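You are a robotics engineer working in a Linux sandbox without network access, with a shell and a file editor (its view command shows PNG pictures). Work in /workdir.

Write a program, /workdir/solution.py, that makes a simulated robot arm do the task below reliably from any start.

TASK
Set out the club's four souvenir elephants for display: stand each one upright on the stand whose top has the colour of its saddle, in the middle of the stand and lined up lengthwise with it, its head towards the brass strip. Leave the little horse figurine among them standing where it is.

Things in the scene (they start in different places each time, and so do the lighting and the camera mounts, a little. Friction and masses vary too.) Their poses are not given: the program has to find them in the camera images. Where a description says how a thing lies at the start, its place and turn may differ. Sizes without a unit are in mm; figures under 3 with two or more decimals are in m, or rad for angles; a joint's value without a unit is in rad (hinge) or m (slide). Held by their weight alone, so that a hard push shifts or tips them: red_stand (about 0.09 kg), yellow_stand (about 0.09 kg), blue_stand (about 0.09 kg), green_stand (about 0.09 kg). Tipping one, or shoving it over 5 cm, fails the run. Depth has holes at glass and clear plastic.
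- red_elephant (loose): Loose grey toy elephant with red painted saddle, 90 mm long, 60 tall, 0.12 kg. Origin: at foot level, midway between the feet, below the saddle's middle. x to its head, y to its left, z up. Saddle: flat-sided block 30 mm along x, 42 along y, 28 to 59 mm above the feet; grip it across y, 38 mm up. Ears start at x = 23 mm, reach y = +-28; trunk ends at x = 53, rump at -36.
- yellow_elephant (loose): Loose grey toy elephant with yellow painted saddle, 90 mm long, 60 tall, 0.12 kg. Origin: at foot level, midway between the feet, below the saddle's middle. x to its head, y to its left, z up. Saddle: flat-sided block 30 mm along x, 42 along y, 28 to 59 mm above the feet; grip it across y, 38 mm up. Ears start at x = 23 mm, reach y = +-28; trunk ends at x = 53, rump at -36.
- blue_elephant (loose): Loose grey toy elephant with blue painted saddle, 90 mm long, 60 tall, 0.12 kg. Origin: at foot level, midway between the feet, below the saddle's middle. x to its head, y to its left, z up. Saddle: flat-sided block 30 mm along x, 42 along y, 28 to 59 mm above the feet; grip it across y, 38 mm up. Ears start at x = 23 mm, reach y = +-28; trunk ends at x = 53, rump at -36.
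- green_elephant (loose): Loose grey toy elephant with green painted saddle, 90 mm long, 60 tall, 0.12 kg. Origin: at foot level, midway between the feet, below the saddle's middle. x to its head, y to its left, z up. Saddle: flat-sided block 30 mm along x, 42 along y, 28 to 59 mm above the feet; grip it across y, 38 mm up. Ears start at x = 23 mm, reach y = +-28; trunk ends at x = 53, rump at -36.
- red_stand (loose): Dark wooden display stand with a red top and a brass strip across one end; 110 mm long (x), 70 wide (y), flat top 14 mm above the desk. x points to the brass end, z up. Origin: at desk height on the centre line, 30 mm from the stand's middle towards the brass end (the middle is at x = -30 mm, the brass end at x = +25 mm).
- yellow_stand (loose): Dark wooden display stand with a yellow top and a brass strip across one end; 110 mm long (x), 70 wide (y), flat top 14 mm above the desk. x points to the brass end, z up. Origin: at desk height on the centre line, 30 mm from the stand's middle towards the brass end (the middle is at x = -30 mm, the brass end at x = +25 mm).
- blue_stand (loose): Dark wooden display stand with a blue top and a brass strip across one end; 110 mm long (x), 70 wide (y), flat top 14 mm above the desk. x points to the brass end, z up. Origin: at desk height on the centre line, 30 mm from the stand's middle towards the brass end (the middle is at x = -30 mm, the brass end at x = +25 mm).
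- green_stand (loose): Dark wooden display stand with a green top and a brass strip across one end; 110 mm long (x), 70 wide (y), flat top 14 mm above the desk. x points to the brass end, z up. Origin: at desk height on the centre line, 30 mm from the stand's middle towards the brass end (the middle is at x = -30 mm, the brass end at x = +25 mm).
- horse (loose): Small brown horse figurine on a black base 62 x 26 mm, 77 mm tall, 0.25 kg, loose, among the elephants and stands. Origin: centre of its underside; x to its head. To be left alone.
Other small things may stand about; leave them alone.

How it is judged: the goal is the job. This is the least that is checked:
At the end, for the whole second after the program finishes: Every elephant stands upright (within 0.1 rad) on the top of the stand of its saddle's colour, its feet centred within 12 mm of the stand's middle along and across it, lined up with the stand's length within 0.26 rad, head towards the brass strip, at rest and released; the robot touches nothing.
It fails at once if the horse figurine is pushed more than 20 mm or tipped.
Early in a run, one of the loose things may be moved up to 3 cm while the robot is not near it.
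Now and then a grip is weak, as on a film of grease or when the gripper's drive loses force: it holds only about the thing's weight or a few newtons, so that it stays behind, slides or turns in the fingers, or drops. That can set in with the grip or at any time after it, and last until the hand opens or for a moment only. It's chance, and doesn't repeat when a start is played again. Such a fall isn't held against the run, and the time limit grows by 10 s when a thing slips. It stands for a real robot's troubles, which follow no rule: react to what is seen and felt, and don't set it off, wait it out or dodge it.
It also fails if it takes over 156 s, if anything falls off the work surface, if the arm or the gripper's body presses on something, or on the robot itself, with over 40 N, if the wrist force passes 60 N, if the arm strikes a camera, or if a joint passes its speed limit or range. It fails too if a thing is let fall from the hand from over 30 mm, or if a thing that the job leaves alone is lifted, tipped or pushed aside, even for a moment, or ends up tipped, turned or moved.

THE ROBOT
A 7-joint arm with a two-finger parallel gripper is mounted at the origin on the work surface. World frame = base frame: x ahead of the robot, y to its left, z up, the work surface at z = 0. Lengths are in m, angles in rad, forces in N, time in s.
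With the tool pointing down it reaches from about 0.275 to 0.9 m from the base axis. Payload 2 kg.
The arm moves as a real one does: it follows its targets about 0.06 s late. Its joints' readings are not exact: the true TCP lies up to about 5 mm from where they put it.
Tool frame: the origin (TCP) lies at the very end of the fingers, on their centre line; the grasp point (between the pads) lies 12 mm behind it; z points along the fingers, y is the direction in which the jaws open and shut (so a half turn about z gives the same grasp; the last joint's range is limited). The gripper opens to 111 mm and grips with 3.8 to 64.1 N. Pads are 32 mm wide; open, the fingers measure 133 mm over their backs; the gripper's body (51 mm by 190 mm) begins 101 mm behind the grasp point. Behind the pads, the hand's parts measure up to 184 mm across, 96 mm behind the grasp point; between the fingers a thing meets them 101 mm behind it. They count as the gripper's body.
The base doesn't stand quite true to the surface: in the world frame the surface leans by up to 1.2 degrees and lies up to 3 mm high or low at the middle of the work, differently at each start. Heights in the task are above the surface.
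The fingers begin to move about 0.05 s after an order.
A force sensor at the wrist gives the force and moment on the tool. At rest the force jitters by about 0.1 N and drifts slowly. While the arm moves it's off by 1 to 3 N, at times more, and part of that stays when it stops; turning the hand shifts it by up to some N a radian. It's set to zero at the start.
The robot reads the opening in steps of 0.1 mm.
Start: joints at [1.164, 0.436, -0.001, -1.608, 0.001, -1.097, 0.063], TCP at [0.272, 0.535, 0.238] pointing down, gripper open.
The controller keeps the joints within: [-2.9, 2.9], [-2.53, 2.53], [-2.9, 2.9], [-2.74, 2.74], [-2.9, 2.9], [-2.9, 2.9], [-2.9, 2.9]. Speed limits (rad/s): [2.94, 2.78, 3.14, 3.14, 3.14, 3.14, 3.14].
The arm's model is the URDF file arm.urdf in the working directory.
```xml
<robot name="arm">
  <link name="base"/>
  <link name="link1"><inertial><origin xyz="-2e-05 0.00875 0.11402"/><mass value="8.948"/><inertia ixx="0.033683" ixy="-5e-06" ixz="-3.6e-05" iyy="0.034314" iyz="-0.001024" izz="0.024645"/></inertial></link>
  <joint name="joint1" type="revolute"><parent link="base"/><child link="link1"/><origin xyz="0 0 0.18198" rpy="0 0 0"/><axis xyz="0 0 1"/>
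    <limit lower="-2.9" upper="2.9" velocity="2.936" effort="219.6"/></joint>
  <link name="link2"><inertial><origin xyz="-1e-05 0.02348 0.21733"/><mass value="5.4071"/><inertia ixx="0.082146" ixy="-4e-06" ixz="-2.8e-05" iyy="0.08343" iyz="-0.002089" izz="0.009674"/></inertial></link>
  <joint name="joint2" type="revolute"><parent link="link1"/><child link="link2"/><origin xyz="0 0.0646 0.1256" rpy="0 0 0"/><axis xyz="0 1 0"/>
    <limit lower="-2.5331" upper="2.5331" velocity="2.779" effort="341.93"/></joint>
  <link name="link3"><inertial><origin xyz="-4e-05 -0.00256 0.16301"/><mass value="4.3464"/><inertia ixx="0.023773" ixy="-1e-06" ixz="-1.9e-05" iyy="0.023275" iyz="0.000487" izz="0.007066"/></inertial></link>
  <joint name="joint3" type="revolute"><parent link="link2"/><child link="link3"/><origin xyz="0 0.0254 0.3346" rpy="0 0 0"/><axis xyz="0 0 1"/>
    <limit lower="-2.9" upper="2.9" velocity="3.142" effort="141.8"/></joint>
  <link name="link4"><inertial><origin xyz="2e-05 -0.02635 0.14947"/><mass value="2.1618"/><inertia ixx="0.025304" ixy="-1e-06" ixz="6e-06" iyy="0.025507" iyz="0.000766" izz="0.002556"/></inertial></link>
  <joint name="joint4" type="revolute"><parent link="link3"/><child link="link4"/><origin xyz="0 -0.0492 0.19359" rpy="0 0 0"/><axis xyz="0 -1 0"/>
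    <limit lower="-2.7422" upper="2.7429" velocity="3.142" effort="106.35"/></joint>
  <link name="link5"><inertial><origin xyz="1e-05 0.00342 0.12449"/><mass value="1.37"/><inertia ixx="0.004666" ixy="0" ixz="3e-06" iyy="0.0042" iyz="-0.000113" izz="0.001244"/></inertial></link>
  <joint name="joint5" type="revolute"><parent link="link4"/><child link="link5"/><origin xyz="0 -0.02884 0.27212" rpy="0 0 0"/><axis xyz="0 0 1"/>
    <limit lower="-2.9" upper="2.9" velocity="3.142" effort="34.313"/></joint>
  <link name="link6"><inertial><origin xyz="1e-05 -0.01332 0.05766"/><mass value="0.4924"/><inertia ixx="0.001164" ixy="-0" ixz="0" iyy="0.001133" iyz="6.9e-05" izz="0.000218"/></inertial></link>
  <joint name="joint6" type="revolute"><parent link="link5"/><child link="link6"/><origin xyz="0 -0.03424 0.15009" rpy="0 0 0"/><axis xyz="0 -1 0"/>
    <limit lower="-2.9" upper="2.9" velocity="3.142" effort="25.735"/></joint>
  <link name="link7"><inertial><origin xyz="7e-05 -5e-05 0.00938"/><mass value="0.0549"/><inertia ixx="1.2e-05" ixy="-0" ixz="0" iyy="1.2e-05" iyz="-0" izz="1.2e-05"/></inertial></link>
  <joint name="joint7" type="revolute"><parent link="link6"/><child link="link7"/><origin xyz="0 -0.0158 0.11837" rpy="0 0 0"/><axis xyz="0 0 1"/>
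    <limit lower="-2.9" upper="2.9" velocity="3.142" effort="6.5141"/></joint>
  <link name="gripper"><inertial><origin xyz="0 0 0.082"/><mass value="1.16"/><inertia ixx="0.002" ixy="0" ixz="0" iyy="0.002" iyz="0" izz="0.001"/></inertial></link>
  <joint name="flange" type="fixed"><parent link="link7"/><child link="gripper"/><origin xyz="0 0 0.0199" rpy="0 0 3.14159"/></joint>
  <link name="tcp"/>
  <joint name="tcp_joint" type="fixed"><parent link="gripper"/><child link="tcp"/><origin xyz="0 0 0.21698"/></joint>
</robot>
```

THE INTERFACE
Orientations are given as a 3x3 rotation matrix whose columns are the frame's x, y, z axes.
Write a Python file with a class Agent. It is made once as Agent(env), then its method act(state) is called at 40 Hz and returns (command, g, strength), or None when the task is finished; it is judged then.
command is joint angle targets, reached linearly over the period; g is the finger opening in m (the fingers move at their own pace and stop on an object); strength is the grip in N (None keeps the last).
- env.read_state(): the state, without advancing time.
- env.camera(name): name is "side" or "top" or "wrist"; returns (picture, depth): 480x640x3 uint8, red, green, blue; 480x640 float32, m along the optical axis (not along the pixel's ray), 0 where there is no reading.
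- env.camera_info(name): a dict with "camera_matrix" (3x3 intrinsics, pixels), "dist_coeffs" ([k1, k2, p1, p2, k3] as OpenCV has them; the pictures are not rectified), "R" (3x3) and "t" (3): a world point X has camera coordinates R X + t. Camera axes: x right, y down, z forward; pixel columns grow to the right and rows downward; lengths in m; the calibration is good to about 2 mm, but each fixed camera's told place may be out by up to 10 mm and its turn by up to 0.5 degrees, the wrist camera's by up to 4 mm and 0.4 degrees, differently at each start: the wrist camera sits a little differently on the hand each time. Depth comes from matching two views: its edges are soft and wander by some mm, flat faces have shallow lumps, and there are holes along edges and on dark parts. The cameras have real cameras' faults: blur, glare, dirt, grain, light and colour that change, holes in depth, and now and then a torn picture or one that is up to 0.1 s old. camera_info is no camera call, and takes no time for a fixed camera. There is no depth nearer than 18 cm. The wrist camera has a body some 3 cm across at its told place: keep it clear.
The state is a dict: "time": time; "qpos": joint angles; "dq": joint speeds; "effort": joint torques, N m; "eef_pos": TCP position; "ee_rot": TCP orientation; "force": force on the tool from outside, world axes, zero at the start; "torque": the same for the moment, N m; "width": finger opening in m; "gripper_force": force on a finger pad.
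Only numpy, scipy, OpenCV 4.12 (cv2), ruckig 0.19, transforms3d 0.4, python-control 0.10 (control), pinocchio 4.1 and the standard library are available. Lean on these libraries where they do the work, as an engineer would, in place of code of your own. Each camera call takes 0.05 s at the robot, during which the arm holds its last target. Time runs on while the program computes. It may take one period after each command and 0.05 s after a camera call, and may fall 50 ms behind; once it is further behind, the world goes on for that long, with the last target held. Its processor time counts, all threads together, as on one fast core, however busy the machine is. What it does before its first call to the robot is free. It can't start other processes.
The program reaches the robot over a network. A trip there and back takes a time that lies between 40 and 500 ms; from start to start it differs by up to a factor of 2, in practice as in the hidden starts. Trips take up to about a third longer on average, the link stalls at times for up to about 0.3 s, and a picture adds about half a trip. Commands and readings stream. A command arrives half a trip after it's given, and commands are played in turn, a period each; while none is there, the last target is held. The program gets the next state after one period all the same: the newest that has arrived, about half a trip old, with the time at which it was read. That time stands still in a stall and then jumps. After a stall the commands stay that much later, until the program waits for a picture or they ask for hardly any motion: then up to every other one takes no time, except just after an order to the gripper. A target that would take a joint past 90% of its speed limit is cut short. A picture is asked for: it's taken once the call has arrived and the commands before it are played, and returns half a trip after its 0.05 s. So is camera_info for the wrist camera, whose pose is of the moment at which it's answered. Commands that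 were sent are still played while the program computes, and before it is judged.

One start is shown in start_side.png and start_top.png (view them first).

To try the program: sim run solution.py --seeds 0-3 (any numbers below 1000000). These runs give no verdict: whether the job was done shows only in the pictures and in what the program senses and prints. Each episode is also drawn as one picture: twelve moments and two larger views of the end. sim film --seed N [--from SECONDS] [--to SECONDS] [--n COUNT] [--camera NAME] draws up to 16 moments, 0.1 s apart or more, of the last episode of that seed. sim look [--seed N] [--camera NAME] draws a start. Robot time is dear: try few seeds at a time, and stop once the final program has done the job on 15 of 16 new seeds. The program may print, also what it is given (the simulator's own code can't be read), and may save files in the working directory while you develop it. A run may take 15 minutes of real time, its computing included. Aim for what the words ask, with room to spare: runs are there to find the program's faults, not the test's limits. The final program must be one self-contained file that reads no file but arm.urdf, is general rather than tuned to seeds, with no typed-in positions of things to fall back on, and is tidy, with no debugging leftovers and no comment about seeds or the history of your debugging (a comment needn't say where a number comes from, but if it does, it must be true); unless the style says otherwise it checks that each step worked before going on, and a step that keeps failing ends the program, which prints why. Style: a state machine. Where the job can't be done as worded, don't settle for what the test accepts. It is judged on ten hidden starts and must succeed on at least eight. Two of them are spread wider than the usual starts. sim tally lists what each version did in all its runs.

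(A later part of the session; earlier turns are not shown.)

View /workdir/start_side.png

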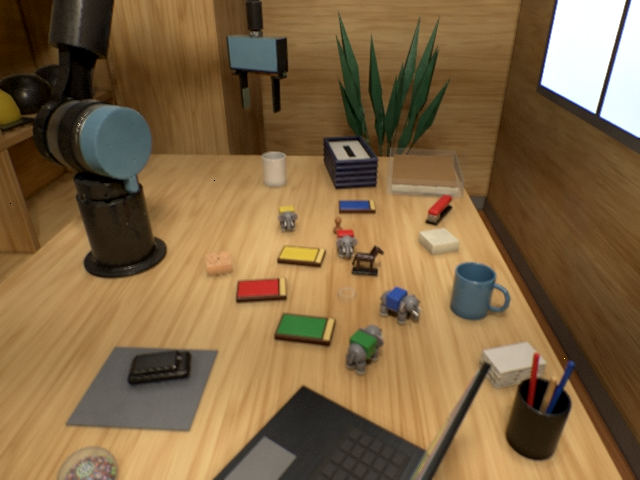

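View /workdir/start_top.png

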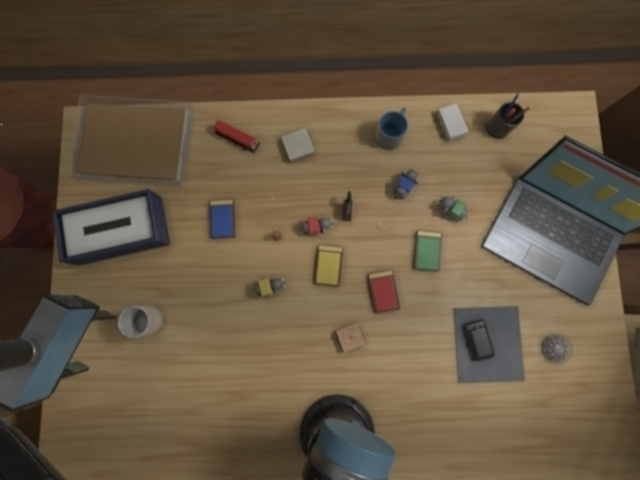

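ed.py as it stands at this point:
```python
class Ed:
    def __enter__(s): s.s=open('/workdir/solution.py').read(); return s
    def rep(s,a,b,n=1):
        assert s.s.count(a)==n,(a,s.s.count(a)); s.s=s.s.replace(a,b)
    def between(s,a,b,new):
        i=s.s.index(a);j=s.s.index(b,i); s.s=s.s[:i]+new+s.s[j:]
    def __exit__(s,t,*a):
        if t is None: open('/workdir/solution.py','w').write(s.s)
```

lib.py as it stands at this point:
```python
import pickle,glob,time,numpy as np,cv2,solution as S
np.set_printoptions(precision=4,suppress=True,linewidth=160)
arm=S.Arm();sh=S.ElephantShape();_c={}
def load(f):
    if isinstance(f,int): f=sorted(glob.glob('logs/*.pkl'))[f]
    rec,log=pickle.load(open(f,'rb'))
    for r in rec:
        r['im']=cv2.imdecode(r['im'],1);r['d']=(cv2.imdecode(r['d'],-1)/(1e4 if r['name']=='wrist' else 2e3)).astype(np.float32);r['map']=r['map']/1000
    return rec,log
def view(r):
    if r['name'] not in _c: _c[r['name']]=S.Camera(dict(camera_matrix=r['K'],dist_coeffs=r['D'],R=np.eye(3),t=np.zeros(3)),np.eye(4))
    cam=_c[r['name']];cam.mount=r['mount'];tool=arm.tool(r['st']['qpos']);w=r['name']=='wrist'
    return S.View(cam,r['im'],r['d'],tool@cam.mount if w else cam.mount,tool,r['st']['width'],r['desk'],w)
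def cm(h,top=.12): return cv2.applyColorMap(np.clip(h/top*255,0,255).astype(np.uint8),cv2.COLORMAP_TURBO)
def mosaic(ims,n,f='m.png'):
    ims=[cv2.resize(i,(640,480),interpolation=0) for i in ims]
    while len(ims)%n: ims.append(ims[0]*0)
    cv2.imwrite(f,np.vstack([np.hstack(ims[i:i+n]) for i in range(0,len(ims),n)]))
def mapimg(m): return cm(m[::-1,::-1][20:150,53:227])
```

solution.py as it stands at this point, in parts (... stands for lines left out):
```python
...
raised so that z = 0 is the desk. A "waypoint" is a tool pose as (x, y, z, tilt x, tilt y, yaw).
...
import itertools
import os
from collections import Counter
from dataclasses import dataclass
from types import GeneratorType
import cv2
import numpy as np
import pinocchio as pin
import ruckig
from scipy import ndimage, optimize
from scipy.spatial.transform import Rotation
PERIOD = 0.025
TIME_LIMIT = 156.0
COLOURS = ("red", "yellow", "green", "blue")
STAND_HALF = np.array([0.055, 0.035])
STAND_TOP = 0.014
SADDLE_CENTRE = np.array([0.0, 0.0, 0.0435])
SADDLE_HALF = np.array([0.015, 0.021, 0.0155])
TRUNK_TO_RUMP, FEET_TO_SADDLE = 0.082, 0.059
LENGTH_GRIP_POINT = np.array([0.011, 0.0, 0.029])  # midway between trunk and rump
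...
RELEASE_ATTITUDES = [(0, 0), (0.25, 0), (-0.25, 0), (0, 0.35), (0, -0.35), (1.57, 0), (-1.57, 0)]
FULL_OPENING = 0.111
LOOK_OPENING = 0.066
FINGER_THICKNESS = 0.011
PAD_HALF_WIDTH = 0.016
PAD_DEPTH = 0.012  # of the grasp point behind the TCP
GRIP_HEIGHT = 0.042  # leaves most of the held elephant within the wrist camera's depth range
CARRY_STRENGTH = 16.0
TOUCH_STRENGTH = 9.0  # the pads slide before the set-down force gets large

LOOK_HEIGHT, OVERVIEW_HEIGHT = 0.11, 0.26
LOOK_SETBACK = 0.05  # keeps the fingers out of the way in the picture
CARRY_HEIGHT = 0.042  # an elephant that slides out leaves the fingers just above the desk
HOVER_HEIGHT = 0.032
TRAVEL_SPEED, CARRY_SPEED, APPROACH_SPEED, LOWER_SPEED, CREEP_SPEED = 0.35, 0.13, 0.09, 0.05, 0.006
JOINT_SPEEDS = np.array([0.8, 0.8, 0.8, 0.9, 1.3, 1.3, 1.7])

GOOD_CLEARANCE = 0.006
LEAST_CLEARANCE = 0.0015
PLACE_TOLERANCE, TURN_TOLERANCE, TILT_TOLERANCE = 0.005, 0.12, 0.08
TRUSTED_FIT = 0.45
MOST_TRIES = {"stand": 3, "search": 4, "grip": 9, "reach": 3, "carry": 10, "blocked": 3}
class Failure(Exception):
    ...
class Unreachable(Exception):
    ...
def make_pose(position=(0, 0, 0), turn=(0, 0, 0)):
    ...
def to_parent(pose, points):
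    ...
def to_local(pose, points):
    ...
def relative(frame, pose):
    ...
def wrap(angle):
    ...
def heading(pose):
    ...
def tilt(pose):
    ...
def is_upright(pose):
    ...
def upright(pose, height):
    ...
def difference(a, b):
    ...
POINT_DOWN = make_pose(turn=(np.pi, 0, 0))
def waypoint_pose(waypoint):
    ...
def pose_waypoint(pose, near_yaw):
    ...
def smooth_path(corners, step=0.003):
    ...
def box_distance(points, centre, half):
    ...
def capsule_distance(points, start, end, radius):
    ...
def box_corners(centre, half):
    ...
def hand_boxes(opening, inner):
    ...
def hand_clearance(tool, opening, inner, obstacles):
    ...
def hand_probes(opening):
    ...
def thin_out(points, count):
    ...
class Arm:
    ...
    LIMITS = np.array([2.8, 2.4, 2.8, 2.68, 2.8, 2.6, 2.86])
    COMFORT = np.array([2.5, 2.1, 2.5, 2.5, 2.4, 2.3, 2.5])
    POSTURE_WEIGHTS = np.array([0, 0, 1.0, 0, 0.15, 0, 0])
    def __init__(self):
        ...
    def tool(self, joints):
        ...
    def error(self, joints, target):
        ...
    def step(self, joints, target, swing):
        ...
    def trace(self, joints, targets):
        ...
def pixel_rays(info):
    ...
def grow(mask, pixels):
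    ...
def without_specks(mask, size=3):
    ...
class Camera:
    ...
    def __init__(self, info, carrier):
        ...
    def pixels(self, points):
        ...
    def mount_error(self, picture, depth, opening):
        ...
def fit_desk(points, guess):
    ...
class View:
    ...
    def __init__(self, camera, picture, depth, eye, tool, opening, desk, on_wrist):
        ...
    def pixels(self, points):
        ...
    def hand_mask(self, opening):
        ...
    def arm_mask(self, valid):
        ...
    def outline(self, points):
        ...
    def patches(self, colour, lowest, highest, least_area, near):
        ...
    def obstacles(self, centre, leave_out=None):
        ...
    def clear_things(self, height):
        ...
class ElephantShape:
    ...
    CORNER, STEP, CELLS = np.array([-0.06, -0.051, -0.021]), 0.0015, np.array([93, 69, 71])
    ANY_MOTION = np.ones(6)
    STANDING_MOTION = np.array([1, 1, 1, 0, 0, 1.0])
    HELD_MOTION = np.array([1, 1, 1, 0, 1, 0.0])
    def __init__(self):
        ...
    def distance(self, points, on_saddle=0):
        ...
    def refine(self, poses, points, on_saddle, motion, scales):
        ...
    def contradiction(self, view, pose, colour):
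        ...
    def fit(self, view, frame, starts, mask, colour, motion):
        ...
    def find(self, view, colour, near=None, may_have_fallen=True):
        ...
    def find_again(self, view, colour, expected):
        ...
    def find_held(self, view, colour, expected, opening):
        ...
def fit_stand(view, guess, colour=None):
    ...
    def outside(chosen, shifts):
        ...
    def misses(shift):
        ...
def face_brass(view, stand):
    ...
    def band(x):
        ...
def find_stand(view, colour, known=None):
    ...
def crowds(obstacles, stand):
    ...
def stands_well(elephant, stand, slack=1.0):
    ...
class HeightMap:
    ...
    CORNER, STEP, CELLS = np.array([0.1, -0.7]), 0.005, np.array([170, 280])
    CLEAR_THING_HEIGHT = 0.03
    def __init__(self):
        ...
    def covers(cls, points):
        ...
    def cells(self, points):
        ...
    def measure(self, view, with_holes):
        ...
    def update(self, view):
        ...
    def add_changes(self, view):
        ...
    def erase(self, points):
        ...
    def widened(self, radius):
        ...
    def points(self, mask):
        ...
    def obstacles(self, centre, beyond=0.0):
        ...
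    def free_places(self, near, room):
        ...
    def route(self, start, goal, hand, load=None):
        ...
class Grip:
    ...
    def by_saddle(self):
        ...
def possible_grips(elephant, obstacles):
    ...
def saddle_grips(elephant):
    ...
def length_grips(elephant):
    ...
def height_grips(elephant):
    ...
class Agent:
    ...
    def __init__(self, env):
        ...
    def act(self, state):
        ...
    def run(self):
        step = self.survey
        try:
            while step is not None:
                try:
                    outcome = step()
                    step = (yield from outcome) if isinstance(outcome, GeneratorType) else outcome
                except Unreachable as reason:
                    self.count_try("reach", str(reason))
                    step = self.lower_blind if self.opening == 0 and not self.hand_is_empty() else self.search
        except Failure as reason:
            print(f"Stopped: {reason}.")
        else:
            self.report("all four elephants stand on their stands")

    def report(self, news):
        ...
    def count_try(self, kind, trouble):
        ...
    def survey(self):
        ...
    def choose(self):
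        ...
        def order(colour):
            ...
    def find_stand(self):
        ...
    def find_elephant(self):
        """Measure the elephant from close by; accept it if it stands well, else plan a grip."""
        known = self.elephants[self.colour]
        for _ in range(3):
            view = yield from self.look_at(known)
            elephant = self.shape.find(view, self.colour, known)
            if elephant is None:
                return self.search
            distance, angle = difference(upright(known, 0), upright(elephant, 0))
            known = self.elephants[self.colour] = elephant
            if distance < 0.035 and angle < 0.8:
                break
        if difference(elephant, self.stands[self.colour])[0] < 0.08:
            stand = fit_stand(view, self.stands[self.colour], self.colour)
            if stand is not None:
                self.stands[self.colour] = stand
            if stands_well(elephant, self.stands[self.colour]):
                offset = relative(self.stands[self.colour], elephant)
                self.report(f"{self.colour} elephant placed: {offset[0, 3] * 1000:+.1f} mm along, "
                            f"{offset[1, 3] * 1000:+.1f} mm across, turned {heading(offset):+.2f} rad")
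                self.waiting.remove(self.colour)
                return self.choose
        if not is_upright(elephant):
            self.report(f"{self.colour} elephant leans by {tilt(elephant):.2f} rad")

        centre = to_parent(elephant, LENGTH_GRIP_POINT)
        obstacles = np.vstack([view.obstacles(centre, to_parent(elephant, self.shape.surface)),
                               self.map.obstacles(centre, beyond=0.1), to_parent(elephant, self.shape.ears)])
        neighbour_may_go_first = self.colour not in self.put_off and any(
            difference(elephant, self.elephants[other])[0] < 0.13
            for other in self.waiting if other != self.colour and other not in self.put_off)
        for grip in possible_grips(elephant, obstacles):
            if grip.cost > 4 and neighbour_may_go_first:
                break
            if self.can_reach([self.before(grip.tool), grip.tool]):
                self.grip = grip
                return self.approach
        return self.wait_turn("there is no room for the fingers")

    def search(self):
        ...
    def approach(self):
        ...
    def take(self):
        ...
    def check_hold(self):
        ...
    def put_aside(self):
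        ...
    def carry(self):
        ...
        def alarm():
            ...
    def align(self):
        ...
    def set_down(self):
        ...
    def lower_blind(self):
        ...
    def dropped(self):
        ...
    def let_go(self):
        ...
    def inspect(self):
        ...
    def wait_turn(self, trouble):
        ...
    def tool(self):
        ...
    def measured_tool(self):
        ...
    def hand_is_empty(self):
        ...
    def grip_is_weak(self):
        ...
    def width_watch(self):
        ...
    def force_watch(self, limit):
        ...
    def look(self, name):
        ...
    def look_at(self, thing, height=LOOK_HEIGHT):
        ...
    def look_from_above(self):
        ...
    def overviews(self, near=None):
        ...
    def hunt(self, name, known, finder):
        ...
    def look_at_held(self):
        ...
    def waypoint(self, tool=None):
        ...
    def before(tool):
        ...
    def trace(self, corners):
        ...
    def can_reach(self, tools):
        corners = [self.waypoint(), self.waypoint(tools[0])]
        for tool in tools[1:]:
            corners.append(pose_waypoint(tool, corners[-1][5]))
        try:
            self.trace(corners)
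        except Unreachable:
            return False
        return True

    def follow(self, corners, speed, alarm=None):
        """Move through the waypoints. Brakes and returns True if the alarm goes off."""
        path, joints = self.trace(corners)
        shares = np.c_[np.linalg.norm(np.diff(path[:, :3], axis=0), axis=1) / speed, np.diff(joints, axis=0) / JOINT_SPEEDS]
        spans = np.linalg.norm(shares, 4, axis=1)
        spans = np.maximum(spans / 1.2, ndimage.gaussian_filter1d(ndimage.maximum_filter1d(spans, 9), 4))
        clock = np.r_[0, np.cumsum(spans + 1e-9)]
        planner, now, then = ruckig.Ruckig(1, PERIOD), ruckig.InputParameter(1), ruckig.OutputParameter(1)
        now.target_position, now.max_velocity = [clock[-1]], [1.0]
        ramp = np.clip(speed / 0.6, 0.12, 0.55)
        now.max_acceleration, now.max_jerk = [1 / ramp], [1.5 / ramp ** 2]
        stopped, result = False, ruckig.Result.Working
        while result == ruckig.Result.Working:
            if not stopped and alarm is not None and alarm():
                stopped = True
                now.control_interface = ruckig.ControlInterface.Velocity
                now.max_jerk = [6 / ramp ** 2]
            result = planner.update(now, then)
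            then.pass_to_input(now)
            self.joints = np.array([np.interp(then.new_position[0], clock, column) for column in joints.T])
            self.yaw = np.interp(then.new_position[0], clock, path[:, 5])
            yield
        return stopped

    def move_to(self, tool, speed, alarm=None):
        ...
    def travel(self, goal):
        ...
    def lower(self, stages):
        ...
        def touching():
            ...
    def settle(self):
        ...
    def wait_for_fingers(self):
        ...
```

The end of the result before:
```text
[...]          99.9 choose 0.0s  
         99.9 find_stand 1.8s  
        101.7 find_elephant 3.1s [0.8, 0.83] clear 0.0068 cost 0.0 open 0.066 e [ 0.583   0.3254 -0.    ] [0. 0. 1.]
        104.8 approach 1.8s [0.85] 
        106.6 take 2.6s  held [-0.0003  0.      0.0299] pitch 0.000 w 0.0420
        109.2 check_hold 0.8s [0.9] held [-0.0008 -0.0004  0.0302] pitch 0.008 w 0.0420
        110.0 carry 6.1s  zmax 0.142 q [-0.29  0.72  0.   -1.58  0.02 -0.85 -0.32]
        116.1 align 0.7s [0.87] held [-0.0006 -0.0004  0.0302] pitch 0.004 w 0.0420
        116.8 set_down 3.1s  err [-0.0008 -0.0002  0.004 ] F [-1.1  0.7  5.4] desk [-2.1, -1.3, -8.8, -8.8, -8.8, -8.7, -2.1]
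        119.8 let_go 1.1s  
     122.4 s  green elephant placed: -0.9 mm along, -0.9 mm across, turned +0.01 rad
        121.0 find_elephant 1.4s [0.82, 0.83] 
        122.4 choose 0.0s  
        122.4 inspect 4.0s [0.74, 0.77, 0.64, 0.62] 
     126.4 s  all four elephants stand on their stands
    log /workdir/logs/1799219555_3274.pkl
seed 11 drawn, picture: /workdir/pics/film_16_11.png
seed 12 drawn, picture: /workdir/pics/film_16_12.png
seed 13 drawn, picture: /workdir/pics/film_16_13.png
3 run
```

```bash
cd /workdir; python - <<'EOF'
from ed import Ed
with Ed() as e:
    e.rep("0.05, 0.006\nJOINT","0.05, 0.008\nJOINT")
    e.rep("""        try:
            self.trace(corners)
        except Unreachable:
            return False
        return True
""","""        try:
            joints = self.trace(corners)[1][1:]
        except Unreachable:
            return False
        return bool(np.all(np.abs(joints) < np.maximum(Arm.LIMITS - 0.05, np.abs(self.joints) + 0.02)))
""")
    e.rep("not self.hand_is_empty() else self.search","not self.hand_is_empty() else self.find_elephant")
    e.between("        for grip in possible_grips(","        return self.wait_turn(\"there is no room","""        reachable = (grip for grip in possible_grips(elephant, obstacles)
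                     if self.can_reach([self.before(grip.tool), grip.tool]))
        # Each path that has proved impossible after all rules out one more grip.
        grips = list(itertools.islice(reachable, 1 + self.tries["reach", self.colour]))
        if grips and not (grips[-1].cost > 4 and neighbour_may_go_first):
            self.grip = grips[-1]
            return self.approach
""")
EOF
cat > kin2.py <<'EOF'
import numpy as np,solution as S,sys,time
np.set_printoptions(precision=2,suppress=True,linewidth=160)
rng=np.random.default_rng(int(sys.argv[1]));A=S.Agent(None);qm=np.zeros(7);T=[];low=[9,9]
def run(g):
    global qm
    n=0
    for _ in g:
        n+=1;qm=np.maximum(qm,abs(A.joints))
        if n%4==0:
            t=A.tool();low[0]=min(low[0],A.arm.data.oMi[4].translation[2]);low[1]=min(low[1],A.arm.data.oMi[6].translation[2])
    return n*.025
def look(n):
    return None
    yield
A.look=look;A.map.update=lambda v:None
for ep in range(50):
    A.joints=np.array([1.164,.436,0,-1.608,0,-1.097,.063]);A.yaw=1.101;A.state=dict(width=.066);A.opening=.066;A.home=A.waypoint()
    while 1:
        x,y=rng.uniform(.27,.75),rng.uniform(-.42,.42)
        if .31<np.hypot(x,y)<.8: break
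    sg=rng.choice([-1,1]);e=S.make_pose((x,y,.0233),(0,0,rng.uniform(-3.14,3.14)))@S.make_pose(turn=(0,-.168,0))@S.make_pose(turn=(sg*1.57,0,0))
    try:
        t=[];ph='le';run(A.look_at(e));t0=time.time()
        g=next((g for g in S.possible_grips(e,np.zeros((0,3))) if A.can_reach([A.before(g.tool),g.tool])),None);c=time.time()-t0
        if g is None: print(ep,'no grip');continue
        A.grip=g;tool=g.tool
        ph='b';t.append(run(A.travel(A.waypoint(A.before(tool)))));ph='g';run(A.move_to(tool,.09));ph='l';run(A.move_to(S.make_pose((0,0,.042))@tool,.09))
        A.held=S.relative(tool,e);t0=time.time();r=A.put_aside();c+=time.time()-t0
        if r!=A.carry: print(ep,'no put');continue
        if S.tilt(A.target)>.1: print(ep,'tilt',S.tilt(A.target),g.cost)
        put=A.target@np.linalg.inv(A.held);ph='c'
        t.append(run(A.follow(A.map.route(A.waypoint(),A.waypoint(S.make_pose((0,0,.032))@put),S.hand_probes(.082),S.to_parent(A.held,A.shape.probes)),.13)))
        ph='p';run(A.move_to(put,.05));ph='r';run(A.move_to(A.before(put),.13));ph='v';t.append(run(A.look_at(A.target)));T.append(t+[c])
        if abs(A.joints[4])>1 or A.joints[5]>0: print(ep,'posture',A.joints)
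    except S.Unreachable as x: print(ep,ph,x,'e',e[:2,3],round(S.heading(e),2),A.joints,round(A.yaw,2))
print(qm,np.mean(T,0),np.max(T,0),low)
EOF
for i in 1 2 3; do OMP_NUM_THREADS=1 python kin2.py $i > k$i.txt & done; wait; cat k[123].txt
python - <<'EOF'
from lib import *
ims=[]
for f in sorted(glob.glob('logs/*')):
    rec,log=load(f)
    if '3272' in f:
      for r in rec[:3]:
        v=view(r);print([(sh.find(v,c,None,False) is not None,S.find_stand(v,c) is not None) for c in S.COLOURS])
      im=r['im'][...,::-1].copy();h=cm(v.height);h[~v.valid]=0;p=im*0
      for c,col in zip(S.COLOURS,((0,0,255),(0,255,255),(0,255,0),(255,0,0))): p[v.painted[c]]=col
      ims+=[x[120:360,160:480] for x in (im,h,p)]
    k=[r for r in rec if r['now']=='align']
    ims+=[mapimg(k[i]['map']) for i in (0,2,-1)]
mosaic(ims,3)
EOF
```

View /workdir/m.png

```text
26 tilt 1.57 17.2
30 posture [ 0.21  0.65  0.96 -1.81  2.52  1.02 -0.2 ]
42 posture [ 0.14  0.58  1.01 -1.96  2.53  0.94 -0.4 ]
[1.97 1.55 1.39 2.59 2.53 2.45 2.84] [2.95 3.15 3.43 0.31] [6.03 5.4  6.   1.28] [np.float64(0.30769826901089364), np.float64(0.18597861159695012)]
2 tilt 0.25000000000000067 14.4
25 posture [-1.59  0.57  1.01 -1.97  2.53  0.94 -0.15]
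43 tilt 0.25000000000000067 14.4
[2.08 1.43 1.52 2.64 2.53 2.3  2.71] [3.1  3.21 3.31 0.27] [6.15 5.3  6.3  0.95] [np.float64(0.3400809044682648), np.float64(0.18585497772261564)]
0 tilt 0.25000000000000067 14.4
15 posture [-0.02  0.58  1.01 -1.96  2.53  0.94 -0.44]
21 tilt 1.57 17.2
22 tilt 0.2500000000000002 14.4
27 posture [-0.61  0.59  1.01 -1.95  2.53  0.95 -0.54]
32 posture [-1.07  0.52  1.06 -2.07  2.55  0.89 -0.26]
40 posture [-0.44  0.54  1.03 -2.03  2.54  0.91 -0.32]
41 tilt 0.2499999999999993 14.4
[2.03 1.54 1.34 2.62 2.57 2.32 2.75] [2.9  3.12 3.17 0.35] [6.25 5.4  4.85 1.29] [np.float64(0.3192601493995681), np.float64(0.18712852064176064)]
[(True, True), (True, False), (True, True), (False, True)]
[(True, True), (True, False), (True, True), (False, False)]
[(True, True), (True, False), (True, True), (False, False)]
```

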